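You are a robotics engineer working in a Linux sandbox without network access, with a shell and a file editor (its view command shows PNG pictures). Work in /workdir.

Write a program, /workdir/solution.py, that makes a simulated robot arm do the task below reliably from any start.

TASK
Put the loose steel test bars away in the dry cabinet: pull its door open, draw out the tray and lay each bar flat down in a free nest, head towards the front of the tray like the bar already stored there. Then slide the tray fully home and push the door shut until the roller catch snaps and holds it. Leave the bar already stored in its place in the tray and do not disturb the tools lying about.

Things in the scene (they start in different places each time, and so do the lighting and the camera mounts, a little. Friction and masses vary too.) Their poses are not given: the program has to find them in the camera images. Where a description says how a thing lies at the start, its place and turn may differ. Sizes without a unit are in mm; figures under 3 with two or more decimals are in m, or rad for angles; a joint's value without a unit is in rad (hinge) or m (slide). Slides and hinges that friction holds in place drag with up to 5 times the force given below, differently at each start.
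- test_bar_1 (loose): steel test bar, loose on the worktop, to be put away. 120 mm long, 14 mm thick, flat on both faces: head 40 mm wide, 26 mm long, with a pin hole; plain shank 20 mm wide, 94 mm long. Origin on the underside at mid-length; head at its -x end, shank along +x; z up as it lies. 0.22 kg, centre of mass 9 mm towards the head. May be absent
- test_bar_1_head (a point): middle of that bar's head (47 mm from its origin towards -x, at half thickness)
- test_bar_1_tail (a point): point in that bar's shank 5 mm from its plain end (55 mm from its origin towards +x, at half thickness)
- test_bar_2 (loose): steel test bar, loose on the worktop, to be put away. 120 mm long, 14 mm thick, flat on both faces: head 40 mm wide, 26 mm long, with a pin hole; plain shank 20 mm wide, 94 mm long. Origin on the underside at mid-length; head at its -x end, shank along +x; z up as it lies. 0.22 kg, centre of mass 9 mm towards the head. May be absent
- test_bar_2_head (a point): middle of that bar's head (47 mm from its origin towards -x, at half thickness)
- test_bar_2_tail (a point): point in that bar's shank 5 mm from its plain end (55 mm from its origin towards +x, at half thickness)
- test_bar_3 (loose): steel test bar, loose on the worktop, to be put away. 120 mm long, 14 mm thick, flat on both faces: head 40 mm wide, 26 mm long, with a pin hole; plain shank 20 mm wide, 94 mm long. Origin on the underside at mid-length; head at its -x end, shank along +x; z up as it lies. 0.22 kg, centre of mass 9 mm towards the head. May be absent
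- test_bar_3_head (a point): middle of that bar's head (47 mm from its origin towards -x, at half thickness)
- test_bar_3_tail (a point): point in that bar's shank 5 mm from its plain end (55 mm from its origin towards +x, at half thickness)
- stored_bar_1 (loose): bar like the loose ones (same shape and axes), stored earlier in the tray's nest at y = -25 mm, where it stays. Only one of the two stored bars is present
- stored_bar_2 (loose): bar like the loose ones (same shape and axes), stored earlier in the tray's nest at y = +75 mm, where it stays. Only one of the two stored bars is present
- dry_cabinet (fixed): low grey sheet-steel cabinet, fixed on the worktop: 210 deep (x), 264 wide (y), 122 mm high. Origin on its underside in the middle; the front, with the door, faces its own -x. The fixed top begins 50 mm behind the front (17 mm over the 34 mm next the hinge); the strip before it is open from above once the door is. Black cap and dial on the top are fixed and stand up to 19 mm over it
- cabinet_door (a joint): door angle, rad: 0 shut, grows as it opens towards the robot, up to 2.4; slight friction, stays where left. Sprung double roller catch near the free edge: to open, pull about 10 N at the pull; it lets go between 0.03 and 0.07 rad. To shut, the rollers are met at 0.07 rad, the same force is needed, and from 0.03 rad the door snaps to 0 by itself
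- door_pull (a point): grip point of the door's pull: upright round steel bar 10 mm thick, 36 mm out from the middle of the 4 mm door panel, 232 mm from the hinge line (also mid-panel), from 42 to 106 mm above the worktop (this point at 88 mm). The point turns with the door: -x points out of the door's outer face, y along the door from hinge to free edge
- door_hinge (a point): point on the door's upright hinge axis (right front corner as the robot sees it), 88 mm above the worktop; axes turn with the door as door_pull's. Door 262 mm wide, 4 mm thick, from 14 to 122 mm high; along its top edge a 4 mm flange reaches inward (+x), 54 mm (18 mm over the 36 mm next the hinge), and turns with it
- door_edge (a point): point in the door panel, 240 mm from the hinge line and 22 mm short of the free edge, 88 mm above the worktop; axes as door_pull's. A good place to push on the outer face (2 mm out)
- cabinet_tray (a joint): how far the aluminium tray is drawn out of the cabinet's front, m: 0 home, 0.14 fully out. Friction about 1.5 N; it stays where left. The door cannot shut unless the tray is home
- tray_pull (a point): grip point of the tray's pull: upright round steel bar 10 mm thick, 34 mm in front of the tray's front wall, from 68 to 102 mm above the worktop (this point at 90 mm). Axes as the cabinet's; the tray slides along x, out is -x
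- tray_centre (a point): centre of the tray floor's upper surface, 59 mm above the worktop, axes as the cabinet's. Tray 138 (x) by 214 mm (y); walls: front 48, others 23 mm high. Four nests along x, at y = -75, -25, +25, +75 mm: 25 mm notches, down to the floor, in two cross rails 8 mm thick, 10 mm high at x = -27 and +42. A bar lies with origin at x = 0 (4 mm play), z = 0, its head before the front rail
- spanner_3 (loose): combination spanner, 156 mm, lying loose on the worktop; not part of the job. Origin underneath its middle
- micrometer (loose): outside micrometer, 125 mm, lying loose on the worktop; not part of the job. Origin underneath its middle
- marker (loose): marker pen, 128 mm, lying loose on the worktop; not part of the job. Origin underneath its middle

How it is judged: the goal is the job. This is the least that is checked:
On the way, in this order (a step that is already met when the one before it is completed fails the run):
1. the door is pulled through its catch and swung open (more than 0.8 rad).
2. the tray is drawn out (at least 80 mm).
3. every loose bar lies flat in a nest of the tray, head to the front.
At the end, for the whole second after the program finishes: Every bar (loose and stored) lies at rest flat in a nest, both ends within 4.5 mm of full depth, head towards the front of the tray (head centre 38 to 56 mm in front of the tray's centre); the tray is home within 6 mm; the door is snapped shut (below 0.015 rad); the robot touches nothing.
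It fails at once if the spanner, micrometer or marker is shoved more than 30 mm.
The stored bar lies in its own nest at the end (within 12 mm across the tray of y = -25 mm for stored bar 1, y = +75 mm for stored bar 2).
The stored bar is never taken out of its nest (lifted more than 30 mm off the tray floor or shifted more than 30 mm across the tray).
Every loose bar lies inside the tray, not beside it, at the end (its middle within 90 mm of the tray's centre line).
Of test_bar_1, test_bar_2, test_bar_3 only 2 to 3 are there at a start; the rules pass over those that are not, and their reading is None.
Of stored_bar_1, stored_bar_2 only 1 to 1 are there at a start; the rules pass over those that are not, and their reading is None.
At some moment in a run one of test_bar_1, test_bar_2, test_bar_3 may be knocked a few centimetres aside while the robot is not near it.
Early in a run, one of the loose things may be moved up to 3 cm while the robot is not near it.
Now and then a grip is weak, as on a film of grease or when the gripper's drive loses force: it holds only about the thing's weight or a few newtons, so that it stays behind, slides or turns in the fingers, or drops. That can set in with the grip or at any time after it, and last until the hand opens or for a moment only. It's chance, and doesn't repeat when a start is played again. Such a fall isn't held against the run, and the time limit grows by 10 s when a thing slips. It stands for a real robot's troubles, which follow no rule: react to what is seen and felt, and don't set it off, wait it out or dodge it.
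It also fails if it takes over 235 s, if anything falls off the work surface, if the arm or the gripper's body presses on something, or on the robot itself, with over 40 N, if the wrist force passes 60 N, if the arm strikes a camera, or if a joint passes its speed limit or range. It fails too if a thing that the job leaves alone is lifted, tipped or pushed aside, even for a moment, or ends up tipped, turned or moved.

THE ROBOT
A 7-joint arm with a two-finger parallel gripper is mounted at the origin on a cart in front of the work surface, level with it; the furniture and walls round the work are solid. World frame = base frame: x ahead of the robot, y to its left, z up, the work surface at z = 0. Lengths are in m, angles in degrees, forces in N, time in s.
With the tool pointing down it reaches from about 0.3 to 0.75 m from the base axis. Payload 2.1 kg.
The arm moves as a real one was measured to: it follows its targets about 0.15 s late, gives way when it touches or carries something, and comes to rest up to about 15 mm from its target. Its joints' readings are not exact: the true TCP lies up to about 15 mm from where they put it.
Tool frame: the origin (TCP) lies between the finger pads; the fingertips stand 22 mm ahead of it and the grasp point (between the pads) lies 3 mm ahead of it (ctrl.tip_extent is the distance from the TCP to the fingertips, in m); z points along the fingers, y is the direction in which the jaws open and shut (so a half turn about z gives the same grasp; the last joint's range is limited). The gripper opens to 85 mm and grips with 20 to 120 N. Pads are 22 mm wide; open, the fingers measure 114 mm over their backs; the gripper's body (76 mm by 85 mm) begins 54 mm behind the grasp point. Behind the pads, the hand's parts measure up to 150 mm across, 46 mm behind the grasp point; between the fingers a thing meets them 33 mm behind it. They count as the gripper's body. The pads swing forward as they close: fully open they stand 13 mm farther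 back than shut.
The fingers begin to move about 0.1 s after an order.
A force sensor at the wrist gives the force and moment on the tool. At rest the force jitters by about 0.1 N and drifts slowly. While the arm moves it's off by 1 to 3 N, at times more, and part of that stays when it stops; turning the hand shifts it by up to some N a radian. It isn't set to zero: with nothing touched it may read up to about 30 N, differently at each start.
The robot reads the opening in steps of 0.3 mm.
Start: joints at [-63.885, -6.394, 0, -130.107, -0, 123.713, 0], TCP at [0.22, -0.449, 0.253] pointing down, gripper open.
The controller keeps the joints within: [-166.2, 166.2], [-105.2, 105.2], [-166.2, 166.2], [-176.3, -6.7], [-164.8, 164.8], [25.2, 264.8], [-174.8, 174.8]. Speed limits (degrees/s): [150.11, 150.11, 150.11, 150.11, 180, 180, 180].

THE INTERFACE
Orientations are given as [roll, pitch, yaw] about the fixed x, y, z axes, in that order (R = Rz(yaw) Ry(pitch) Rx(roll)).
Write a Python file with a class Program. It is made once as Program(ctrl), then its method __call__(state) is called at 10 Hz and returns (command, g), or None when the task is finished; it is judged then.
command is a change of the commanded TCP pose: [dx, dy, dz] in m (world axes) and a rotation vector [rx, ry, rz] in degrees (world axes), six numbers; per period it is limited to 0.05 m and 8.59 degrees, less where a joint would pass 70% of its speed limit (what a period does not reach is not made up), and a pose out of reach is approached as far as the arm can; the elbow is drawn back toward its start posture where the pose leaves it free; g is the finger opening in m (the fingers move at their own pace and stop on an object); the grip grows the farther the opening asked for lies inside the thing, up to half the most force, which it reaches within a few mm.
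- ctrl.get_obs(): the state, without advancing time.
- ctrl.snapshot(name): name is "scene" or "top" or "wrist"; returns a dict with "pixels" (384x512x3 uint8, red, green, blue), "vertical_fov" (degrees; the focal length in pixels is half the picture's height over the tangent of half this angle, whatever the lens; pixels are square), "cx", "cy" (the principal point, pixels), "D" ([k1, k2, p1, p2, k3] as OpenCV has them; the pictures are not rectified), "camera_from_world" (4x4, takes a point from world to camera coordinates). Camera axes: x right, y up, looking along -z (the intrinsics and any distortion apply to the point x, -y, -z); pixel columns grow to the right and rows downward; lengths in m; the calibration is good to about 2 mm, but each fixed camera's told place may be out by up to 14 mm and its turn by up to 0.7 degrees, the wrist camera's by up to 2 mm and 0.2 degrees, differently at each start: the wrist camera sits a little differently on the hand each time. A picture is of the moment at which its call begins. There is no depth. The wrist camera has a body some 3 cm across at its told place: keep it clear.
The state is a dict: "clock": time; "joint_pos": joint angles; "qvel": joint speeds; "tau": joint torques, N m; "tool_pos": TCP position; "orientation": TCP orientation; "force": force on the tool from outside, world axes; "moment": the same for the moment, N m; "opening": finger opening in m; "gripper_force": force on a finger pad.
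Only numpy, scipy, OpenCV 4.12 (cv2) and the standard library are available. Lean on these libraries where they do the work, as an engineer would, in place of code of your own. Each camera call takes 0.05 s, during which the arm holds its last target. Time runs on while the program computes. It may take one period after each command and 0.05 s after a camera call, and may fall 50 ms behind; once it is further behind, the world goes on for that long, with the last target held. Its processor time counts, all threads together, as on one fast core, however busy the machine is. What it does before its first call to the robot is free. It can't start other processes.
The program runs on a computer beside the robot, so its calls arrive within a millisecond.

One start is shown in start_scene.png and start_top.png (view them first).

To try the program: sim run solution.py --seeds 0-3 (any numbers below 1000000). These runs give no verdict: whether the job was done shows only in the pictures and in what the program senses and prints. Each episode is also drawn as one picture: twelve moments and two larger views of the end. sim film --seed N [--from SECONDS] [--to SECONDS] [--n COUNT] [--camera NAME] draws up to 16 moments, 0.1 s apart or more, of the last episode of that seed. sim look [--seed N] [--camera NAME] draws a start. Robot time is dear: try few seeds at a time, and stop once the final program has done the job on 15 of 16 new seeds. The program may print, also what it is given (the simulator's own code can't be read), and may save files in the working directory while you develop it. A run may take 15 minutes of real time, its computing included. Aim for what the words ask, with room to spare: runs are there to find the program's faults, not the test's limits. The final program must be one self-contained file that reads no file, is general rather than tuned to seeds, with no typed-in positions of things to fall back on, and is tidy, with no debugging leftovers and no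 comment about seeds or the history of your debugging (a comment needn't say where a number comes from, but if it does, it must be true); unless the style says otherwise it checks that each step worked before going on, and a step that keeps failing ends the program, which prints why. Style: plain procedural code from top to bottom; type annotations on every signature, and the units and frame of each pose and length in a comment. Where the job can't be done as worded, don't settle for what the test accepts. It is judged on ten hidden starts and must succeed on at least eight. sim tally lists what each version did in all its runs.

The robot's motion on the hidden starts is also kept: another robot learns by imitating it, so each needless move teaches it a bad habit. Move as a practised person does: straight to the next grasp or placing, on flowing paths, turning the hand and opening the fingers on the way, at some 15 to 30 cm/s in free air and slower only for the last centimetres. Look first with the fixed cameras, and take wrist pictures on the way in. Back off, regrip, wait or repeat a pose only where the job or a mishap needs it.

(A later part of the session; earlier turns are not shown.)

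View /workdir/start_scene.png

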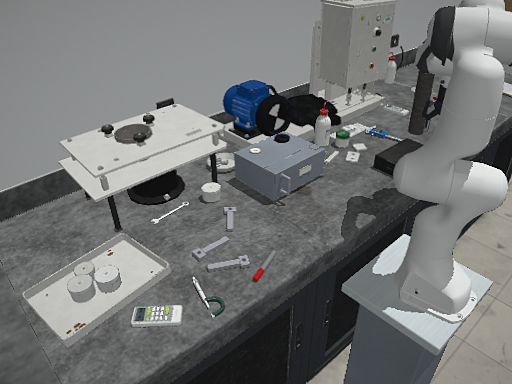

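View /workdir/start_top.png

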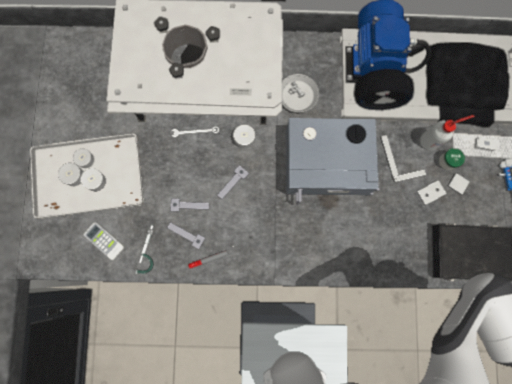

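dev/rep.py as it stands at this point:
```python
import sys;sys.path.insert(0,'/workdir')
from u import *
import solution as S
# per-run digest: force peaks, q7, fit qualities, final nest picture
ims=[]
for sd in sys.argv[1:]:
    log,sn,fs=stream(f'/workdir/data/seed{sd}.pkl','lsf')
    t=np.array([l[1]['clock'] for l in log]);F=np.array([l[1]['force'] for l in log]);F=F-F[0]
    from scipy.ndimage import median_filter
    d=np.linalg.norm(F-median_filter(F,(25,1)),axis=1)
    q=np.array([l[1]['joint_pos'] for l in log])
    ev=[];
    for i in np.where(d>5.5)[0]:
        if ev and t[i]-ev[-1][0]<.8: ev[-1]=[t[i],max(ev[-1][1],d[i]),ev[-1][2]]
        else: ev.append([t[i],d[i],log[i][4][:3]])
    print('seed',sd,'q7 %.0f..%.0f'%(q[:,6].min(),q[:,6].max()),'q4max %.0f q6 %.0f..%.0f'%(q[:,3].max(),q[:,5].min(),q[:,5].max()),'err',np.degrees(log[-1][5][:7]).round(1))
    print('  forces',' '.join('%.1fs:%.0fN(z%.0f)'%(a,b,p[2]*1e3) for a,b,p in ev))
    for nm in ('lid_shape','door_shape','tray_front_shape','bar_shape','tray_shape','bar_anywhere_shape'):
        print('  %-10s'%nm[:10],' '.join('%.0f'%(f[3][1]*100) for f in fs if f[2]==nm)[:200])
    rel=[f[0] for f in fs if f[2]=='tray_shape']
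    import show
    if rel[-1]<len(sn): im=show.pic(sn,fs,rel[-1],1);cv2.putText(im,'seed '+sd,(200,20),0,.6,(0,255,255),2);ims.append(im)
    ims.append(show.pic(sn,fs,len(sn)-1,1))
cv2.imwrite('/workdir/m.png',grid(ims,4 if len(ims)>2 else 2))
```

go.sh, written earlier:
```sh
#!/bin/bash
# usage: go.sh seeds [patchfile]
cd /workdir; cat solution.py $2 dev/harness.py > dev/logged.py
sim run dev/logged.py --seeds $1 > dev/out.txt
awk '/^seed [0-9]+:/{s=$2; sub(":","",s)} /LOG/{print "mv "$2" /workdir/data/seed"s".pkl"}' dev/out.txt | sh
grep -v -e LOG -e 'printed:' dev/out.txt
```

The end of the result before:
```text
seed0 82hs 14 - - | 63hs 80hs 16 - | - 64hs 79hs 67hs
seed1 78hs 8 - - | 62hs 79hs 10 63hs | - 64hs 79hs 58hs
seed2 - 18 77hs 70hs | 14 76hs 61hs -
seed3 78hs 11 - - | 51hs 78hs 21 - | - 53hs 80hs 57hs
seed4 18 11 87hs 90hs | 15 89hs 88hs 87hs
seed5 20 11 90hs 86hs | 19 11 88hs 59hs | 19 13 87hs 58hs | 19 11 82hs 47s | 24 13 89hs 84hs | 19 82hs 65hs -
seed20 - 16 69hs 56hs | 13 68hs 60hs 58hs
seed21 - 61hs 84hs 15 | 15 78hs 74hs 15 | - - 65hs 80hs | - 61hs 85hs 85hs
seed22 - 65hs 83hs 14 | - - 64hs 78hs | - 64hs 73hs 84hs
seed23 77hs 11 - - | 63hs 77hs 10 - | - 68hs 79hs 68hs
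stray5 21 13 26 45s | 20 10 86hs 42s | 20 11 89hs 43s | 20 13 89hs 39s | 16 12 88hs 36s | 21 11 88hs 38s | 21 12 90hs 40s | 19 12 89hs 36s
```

```bash
cd /workdir/dev && ./go.sh 24-27 dev/pb.py && python3 rep.py 24 25 26 27
```

View /workdir/m.png

```text
seed 24: ran (39.14 s, 0.19 s of it while the program computed)
  peaks (forces smoothed over 0.04 s; joint_speed as a share of its limit): {'wrist_N': 24.24, 'joint_speed': 0.59}
    37.8 done: 3 bars in the tray, tray home, door shut
seed 25: ran (38.73 s, 0.42 s of it while the program computed)
  peaks (forces smoothed over 0.04 s; joint_speed as a share of its limit): {'wrist_N': 25.77, 'joint_speed': 0.59}
    37.4 done: 3 bars in the tray, tray home, door shut
seed 26: ran (47.95 s, 0.4 s of it while the program computed)
  peaks (forces smoothed over 0.04 s; joint_speed as a share of its limit): {'wrist_N': 23.28, 'joint_speed': 0.58}
    35.1 the bar came down on something
    46.6 done: 4 bars in the tray, tray home, door shut
seed 27: ran (41.8 s, 0.15 s of it while the program computed)
  peaks (forces smoothed over 0.04 s; joint_speed as a share of its limit): {'wrist_N': 24.68, 'joint_speed': 0.59}
    40.5 done: 3 bars in the tray, tray home, door shut
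seed 24 drawn, picture: /workdir/pics/film_38_24.png
seed 25 drawn, picture: /workdir/pics/film_38_25.png
seed 26 drawn, picture: /workdir/pics/film_38_26.png
seed 27 drawn, picture: /workdir/pics/film_38_27.png
4 run
seed 24 q7 -172..8 q4max -109 q6 124..160 err [ 0.   0.   0.6 -0.2  1.6 -0.4  0.1]
  forces 4.8s:17N(z104) 6.0s:10N(z103) 11.1s:12N(z101) 12.9s:11N(z101) 31.6s:14N(z105) 36.9s:31N(z117)
  lid_shape  79
  door_shape 67 68 74 66 78 74
  tray_front 60 68
  bar_shape  71 78 73 63 77 76
  tray_shape 66 77 70 65 62 63 71
  bar_anywhe 76 79 79 81 90 84
seed 25 q7 -171..167 q4max -105 q6 124..151 err [-0.   0.1  0.6 -0.3  1.6 -0.1  0. ]
  forces 4.8s:13N(z104) 11.0s:9N(z101) 12.6s:7N(z101) 31.2s:7N(z105) 36.5s:26N(z118)
  lid_shape  81
  door_shape 67 64 65 79 73 68
  tray_front 56 54
  bar_shape  77 90 83 90 90 82
  tray_shape 79 75 59 73 78 71 55 74
  bar_anywhe 70 74 79 65 81 76 77
seed 26 q7 -172..76 q4max -105 q6 124..159 err [-0.  -0.   0.8 -0.2  0.6 -0.4  0.8]
  forces 4.8s:13N(z103) 5.9s:12N(z102) 12.7s:11N(z101) 35.2s:15N(z92) 45.7s:17N(z118)
  lid_shape  76
  door_shape 36 51 41 45 35 48 56
  tray_front 35 40 44
  bar_shape  44 44 71 32 45 63 73 54 62 74
  tray_shape 54 48 46 51 35 41 54 55 36 50 51 55 42
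  bar_anywhe 69 80 81 85 70 66 82 77 65 80 80 80
seed 27 q7 -169..11 q4max -106 q6 124..152 err [ 0.   0.1  0.6 -0.2  1.4 -0.2  0.2]
  forces 4.9s:13N(z103) 11.1s:10N(z101) 12.7s:6N(z100) 34.2s:9N(z106) 39.6s:28N(z117)
  lid_shape  86
  door_shape 63 65 63 73 77 65
  tray_front 52 51
  bar_shape  65 79 78 76 89
  tray_shape 80 76 67 75 79 73 63 77
  bar_anywhe 74 83 77 90 79 80 83
```

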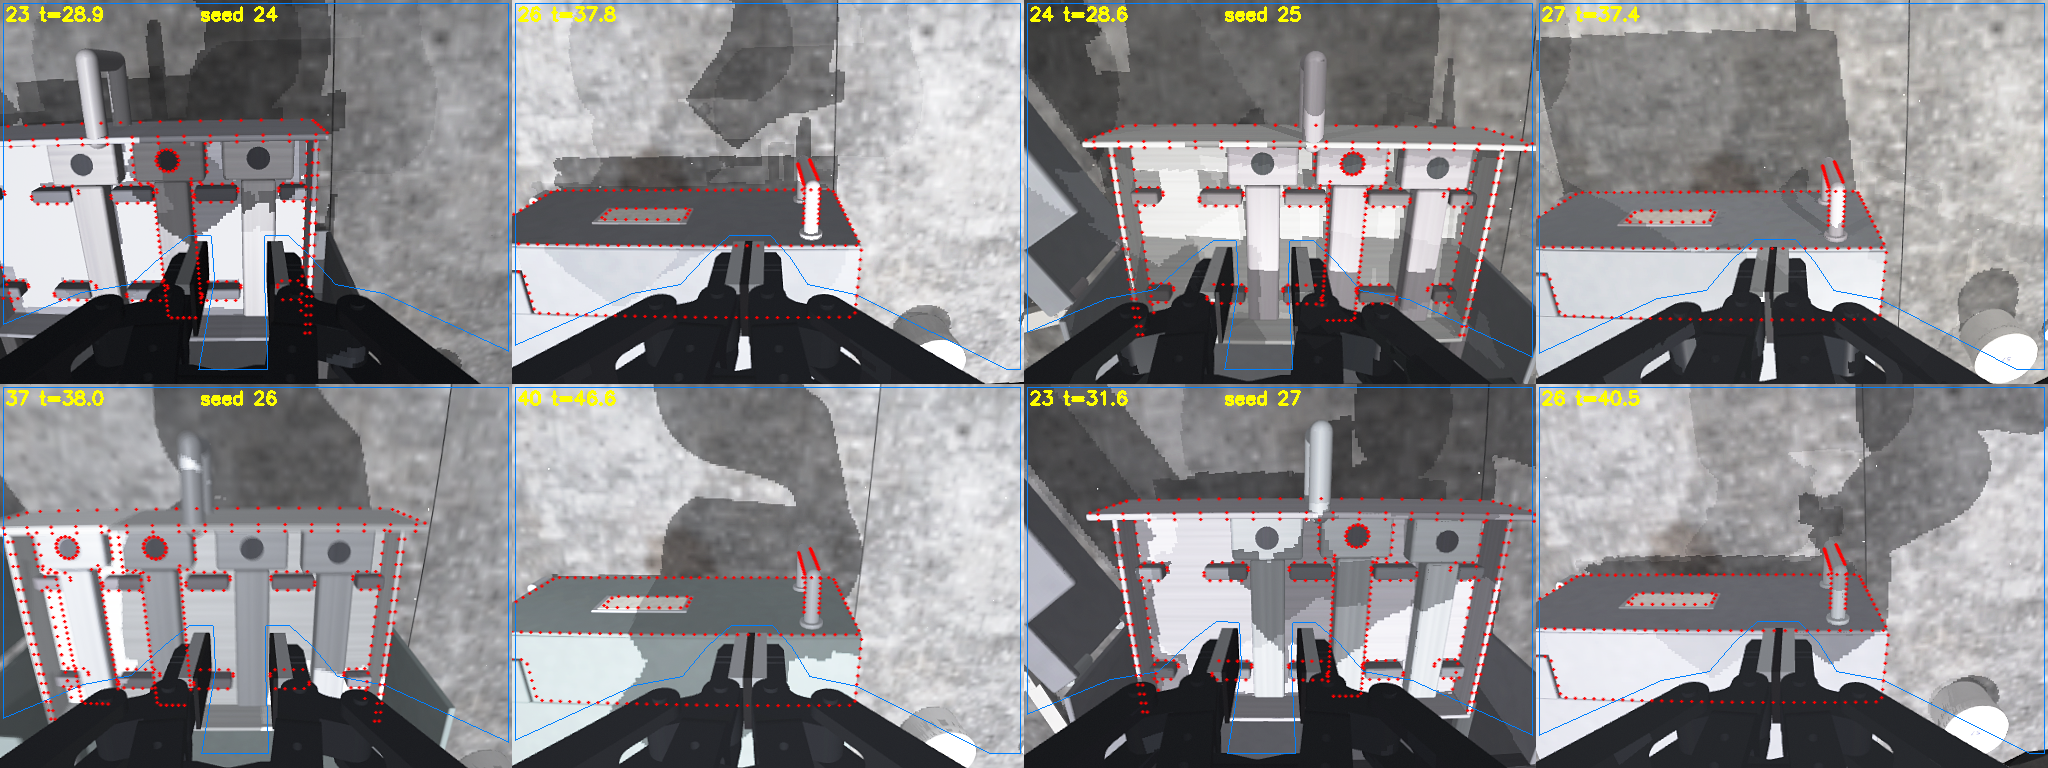

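```bash
cd /workdir/dev && python3 show.py 26 f 0 47; python3 show.py 26 l 34.2 35.4; python3 show.py 26 p 2 3 6 9 33 34
```

View /workdir/m.png

```text
1 0.1 lid         639.5  -85.4   -0.0    0.0    0.0    1.7 | d  -0.5   4.6  -0.0 q 0.76 s 1.00 31ms
2 2.0 door        559.1 -234.7    2.5   -1.0   -1.1    2.0 | d  24.7 -14.7   2.5 q 0.36 s 0.79 163ms
3 2.3 door        562.8 -234.5   -0.4   -0.9   -0.8    2.1 | d  28.4 -14.5  -0.4 q 0.51 s 0.79 115ms
4 2.8 door        554.9 -230.1   -3.5    0.2    0.1    1.8 | d   1.3  -2.5  -3.3 q 0.41 s 0.75 51ms
5 3.1 door        557.7 -231.2   -2.2    0.1    0.1    1.8 | d   2.2  -3.0  -1.9 q 0.45 s 0.60 31ms
6 9.5 tray_front  672.5  -93.1   56.8   -0.1   -0.0    1.6 | d  -1.2  -1.2  -2.2 q 0.35 s 0.60 36ms
7 9.8 tray_front  674.0  -93.6   60.6    0.0    0.0    1.7 | d   0.3  -1.7   1.6 q 0.40 s 0.91 31ms
8 10.2 tray_front  673.4  -91.4   61.7   -0.0    0.1    1.7 | d  -1.0  -0.3   2.4 q 0.44 s 0.80 35ms
10 15.0 bar         614.2  199.7   -1.3   -0.1   -0.0  305.3 | d  -2.6  -2.0  -1.3 q 0.44 s 1.00 51ms
11 15.3 bar         614.8  201.6    0.4   -0.0    0.0  305.1 | d   0.7   1.4   0.4 q 0.44 s 0.89 35ms
12 15.7 bar         614.0  198.6   -1.2    0.2    0.1  305.4 | d  -1.9  -1.4  -1.2 q 0.71 s 1.00 31ms
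13 17.2 bar_anywhe    3.7    0.2  -25.5   -0.0    0.1    0.3 | d  -0.5   0.2   0.9 q 0.69 s 0.59 43ms
14 18.3 tray        530.2  -98.5   64.1   -0.2   -0.1    1.7 | d  -2.6  -1.9   5.1 q 0.54 s 0.59 31ms
14 18.3 bar_anywhe    2.7    0.5  -24.5   -0.0    0.1    0.7 | d  -1.0   0.3   1.1 q 0.80 s 0.60 27ms
15 18.6 tray        529.3  -95.5   62.6   -0.1   -0.2    1.9 | d  -0.9  -0.1   2.2 q 0.48 s 0.89 39ms
15 18.6 bar_anywhe    2.6    0.5  -23.3   -0.0    0.1    0.5 | d  -0.1   0.1   1.2 q 0.81 s 0.61 35ms
16 19.1 tray        529.4  -94.0   62.0    0.1    0.0    1.8 | d  -0.2   0.8   1.3 q 0.46 s 0.44 53ms
16 19.1 bar_anywhe    2.5    0.5  -23.7    0.0    0.0    0.4 | d  -0.1  -0.0  -0.4 q 0.85 s 0.60 35ms
17 20.3 tray        531.6  -92.2   60.7   -0.0    0.2    1.8 | d   1.6   1.4   1.7 q 0.51 s 0.36 35ms
17 20.3 nested_bar  531.3 -168.3   59.5   -0.1    0.3    2.3 | d  -2.0  -0.6  -0.2 q 0.88 s 0.87 35ms
17 20.3 nested_bar  531.7 -118.1   59.9   -0.0    0.0    1.8 | d  -0.1  -0.4   0.2 q 0.10 s 0.67 35ms
19 22.2 bar         424.8  208.2   -2.0   -0.0    0.0    8.8 | d  -7.5   0.9  -2.0 q 0.32 s 1.00 55ms
20 22.5 bar         425.2  207.6   -1.0    0.0    0.0    8.9 | d  -7.1   0.3  -1.0 q 0.45 s 0.98 47ms
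21 22.9 bar         426.8  206.1   -1.3    0.0    0.0    9.0 | d   1.5  -1.3  -1.3 q 0.63 s 1.00 19ms
22 23.2 bar         427.0  207.3   -1.6    0.0   -0.0    9.1 | d   0.8  -0.3  -1.6 q 0.73 s 1.00 15ms
23 24.6 bar_anywhe    6.3    0.6  -26.0   -0.0   -0.0    0.1 | d   1.8   0.6  -0.5 q 0.70 s 0.60 47ms
24 25.6 tray        533.1  -93.0   60.3   -0.1   -0.0    1.9 | d  -0.5  -1.0   1.3 q 0.35 s 0.32 59ms
24 25.6 bar_anywhe    6.3    0.8  -25.2   -0.0   -0.0    0.4 | d  -0.0   0.2   0.8 q 0.66 s 0.60 35ms
25 26.0 tray        532.3  -93.7   61.8   -0.1    0.1    1.7 | d  -1.2  -1.8   2.8 q 0.41 s 0.82 59ms
25 26.0 bar_anywhe    6.4    0.8  -24.8   -0.0   -0.1    0.2 | d   0.1  -0.0   0.4 q 0.82 s 0.58 43ms
26 26.3 tray        531.9  -92.6   60.1   -0.1    0.1    1.7 | d  -0.9   0.7   0.4 q 0.54 s 0.78 35ms
26 26.3 bar_anywhe    6.3    0.9  -24.6   -0.0   -0.1    0.3 | d  -0.1   0.1   0.1 q 0.77 s 0.58 23ms
27 27.5 tray        532.8  -91.6   59.3   -0.0    0.3    1.8 | d   0.7   0.3   0.3 q 0.55 s 0.50 35ms
27 27.5 nested_bar  530.7 -117.3   60.1    0.0    0.2    1.6 | d  -1.6  -0.7   1.0 q 0.85 s 0.87 39ms
29 30.1 bar         445.7  397.3   -0.7    0.0   -0.0  119.3 | d -11.2  -0.4  -0.7 q 0.54 s 0.77 55ms
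30 30.4 bar         444.6  400.9   -1.5    0.0    0.0  119.0 | d -12.3   3.2  -1.5 q 0.62 s 1.00 55ms
31 30.9 bar         445.7  397.0   -0.1   -0.0   -0.2  118.7 | d   0.6  -3.2  -0.1 q 0.74 s 1.00 19ms
32 32.4 bar_anywhe    5.4    0.5  -25.0   -0.0    0.0   -0.0 | d   0.6   0.5   0.1 q 0.65 s 0.57 32ms
33 34.0 tray        531.3  -93.4   60.0   -0.0    0.0    1.8 | d  -1.0  -0.6   1.0 q 0.36 s 0.44 68ms
33 34.0 bar_anywhe    5.1    0.6  -23.3    0.0    0.1    0.0 | d  -0.3   0.1   1.7 q 0.80 s 0.59 27ms
34 34.4 tray        530.9  -93.9   61.1   -0.1   -0.1    1.7 | d  -1.3  -1.1   2.1 q 0.50 s 0.77 43ms
34 34.4 bar_anywhe    5.3    0.5  -23.4    0.0    0.0   -0.0 | d   0.2  -0.1  -0.1 q 0.80 s 0.57 31ms
35 35.8 tray        531.3  -91.6   61.7    0.1    0.2    1.7 | d   0.1   1.7   2.1 q 0.51 s 0.55 36ms
35 35.8 bar_anywhe    5.3    0.4  -23.4    0.0   -0.0    0.1 | d   0.1  -0.1  -0.0 q 0.80 s 0.57 47ms
36 37.3 tray        531.5  -91.3   60.1    0.1    0.2    1.8 | d  -0.1   1.6   1.1 q 0.55 s 0.45 24ms
36 37.3 nested_bar  528.1  -65.8   60.1   -0.0    0.1    1.5 | d  -1.2   1.5   0.9 q 0.85 s 0.85 27ms
37 38.0 tray        528.9  -93.8   61.3   -0.0   -0.0    1.7 | d  -2.7  -0.8   2.3 q 0.42 s 0.80 63ms
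37 38.0 nested_bar  527.9 -172.8   60.2    0.1   -0.3    1.9 | d  -2.4  -3.9   0.6 q 0.51 s 0.88 35ms
37 38.0 nested_bar  527.2 -121.9   59.3   -0.0   -0.1    2.2 | d  -1.6  -3.1  -0.2 q 0.48 s 0.73 36ms
38 41.7 door        555.6 -224.6   -0.3    0.0   -0.1  124.4 | d   0.6  -0.6  -0.3 q 0.35 s 0.54 35ms
39 42.0 door        554.6 -224.2    0.9    0.0   -0.0  124.3 | d  -0.5  -0.2   0.9 q 0.48 s 0.45 32ms
40 46.6 door        555.2 -226.0   -0.5   -0.0   -0.2    1.9 | d   0.2  -2.0  -0.5 q 0.56 s 0.76 75ms
errors [-0.01 -0.    0.85 -0.2   0.64 -0.45  0.84] [-0.0002  0.0009 -0.0005  0.0017 -0.0003 -0.0003]
34.20  529  -68  145    2 |e  -1.0   1.3   1.8  -0.3  -0.5   2.0 |F   0.1  -0.9  -2.2 |g 18.3 62 q7 -16
34.30  528  -68  132    2 |e  -0.7  -0.7   0.2  -0.1  -0.3   1.0 |F  -0.1   0.5  -1.5 |g 18.3 62 q7 -15
34.40  527  -68  120    2 |e  -1.7   1.6   1.3  -0.0  -0.1   1.5 |F  -0.3   0.6  -2.3 |g 18.3 62 q7 -14
34.55  526  -69  110    2 |e  -1.2  -2.3   3.8  -0.1   0.1   1.1 |F   0.1  -0.5  -2.9 |g 18.3 62 q7 -14
34.65  524  -69  104    2 |e  -0.7  -2.2  -0.0  -0.1   0.1   0.9 |F   0.3  -0.2  -2.7 |g 18.3 62 q7 -14
34.75  524  -69   98    2 |e  -0.5  -0.5   0.7  -0.2   0.2   0.9 |F   0.3  -0.0  -2.4 |g 18.3 62 q7 -14
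34.85  524  -69   94    2 |e  -0.9   0.4  -0.4  -0.2   0.2   0.8 |F  -0.0  -0.4  -2.2 |g 18.3 62 q7 -14
34.95  524  -69   89    2 |e  -0.9   0.3  -1.6  -0.2   0.2   0.7 |F   0.0   0.3  -3.0 |g 18.3 62 q7 -14
35.05  524  -69   86    2 |e  -0.4  -0.5  -1.3  -0.2   0.2   0.5 |F  -0.1  -0.1  -2.6 |g 18.3 62 q7 -14
35.15  524  -70   95    2 |e   0.0  -1.0  -0.3  -0.2   0.1   0.4 |F  -3.2   0.3  12.5 |g 18.3 65 q7 -14
35.25  525  -70  101    2 |e   1.0  -1.1   4.0  -0.1  -0.1   0.3 |F  -1.3   0.0   6.0 |g 18.3 63 q7 -14
35.35  525  -69  110    2 |e   1.1  -1.0   5.1  -0.1  -0.2   0.3 |F  -1.0   0.2   0.2 |g 18.3 63 q7 -14
```

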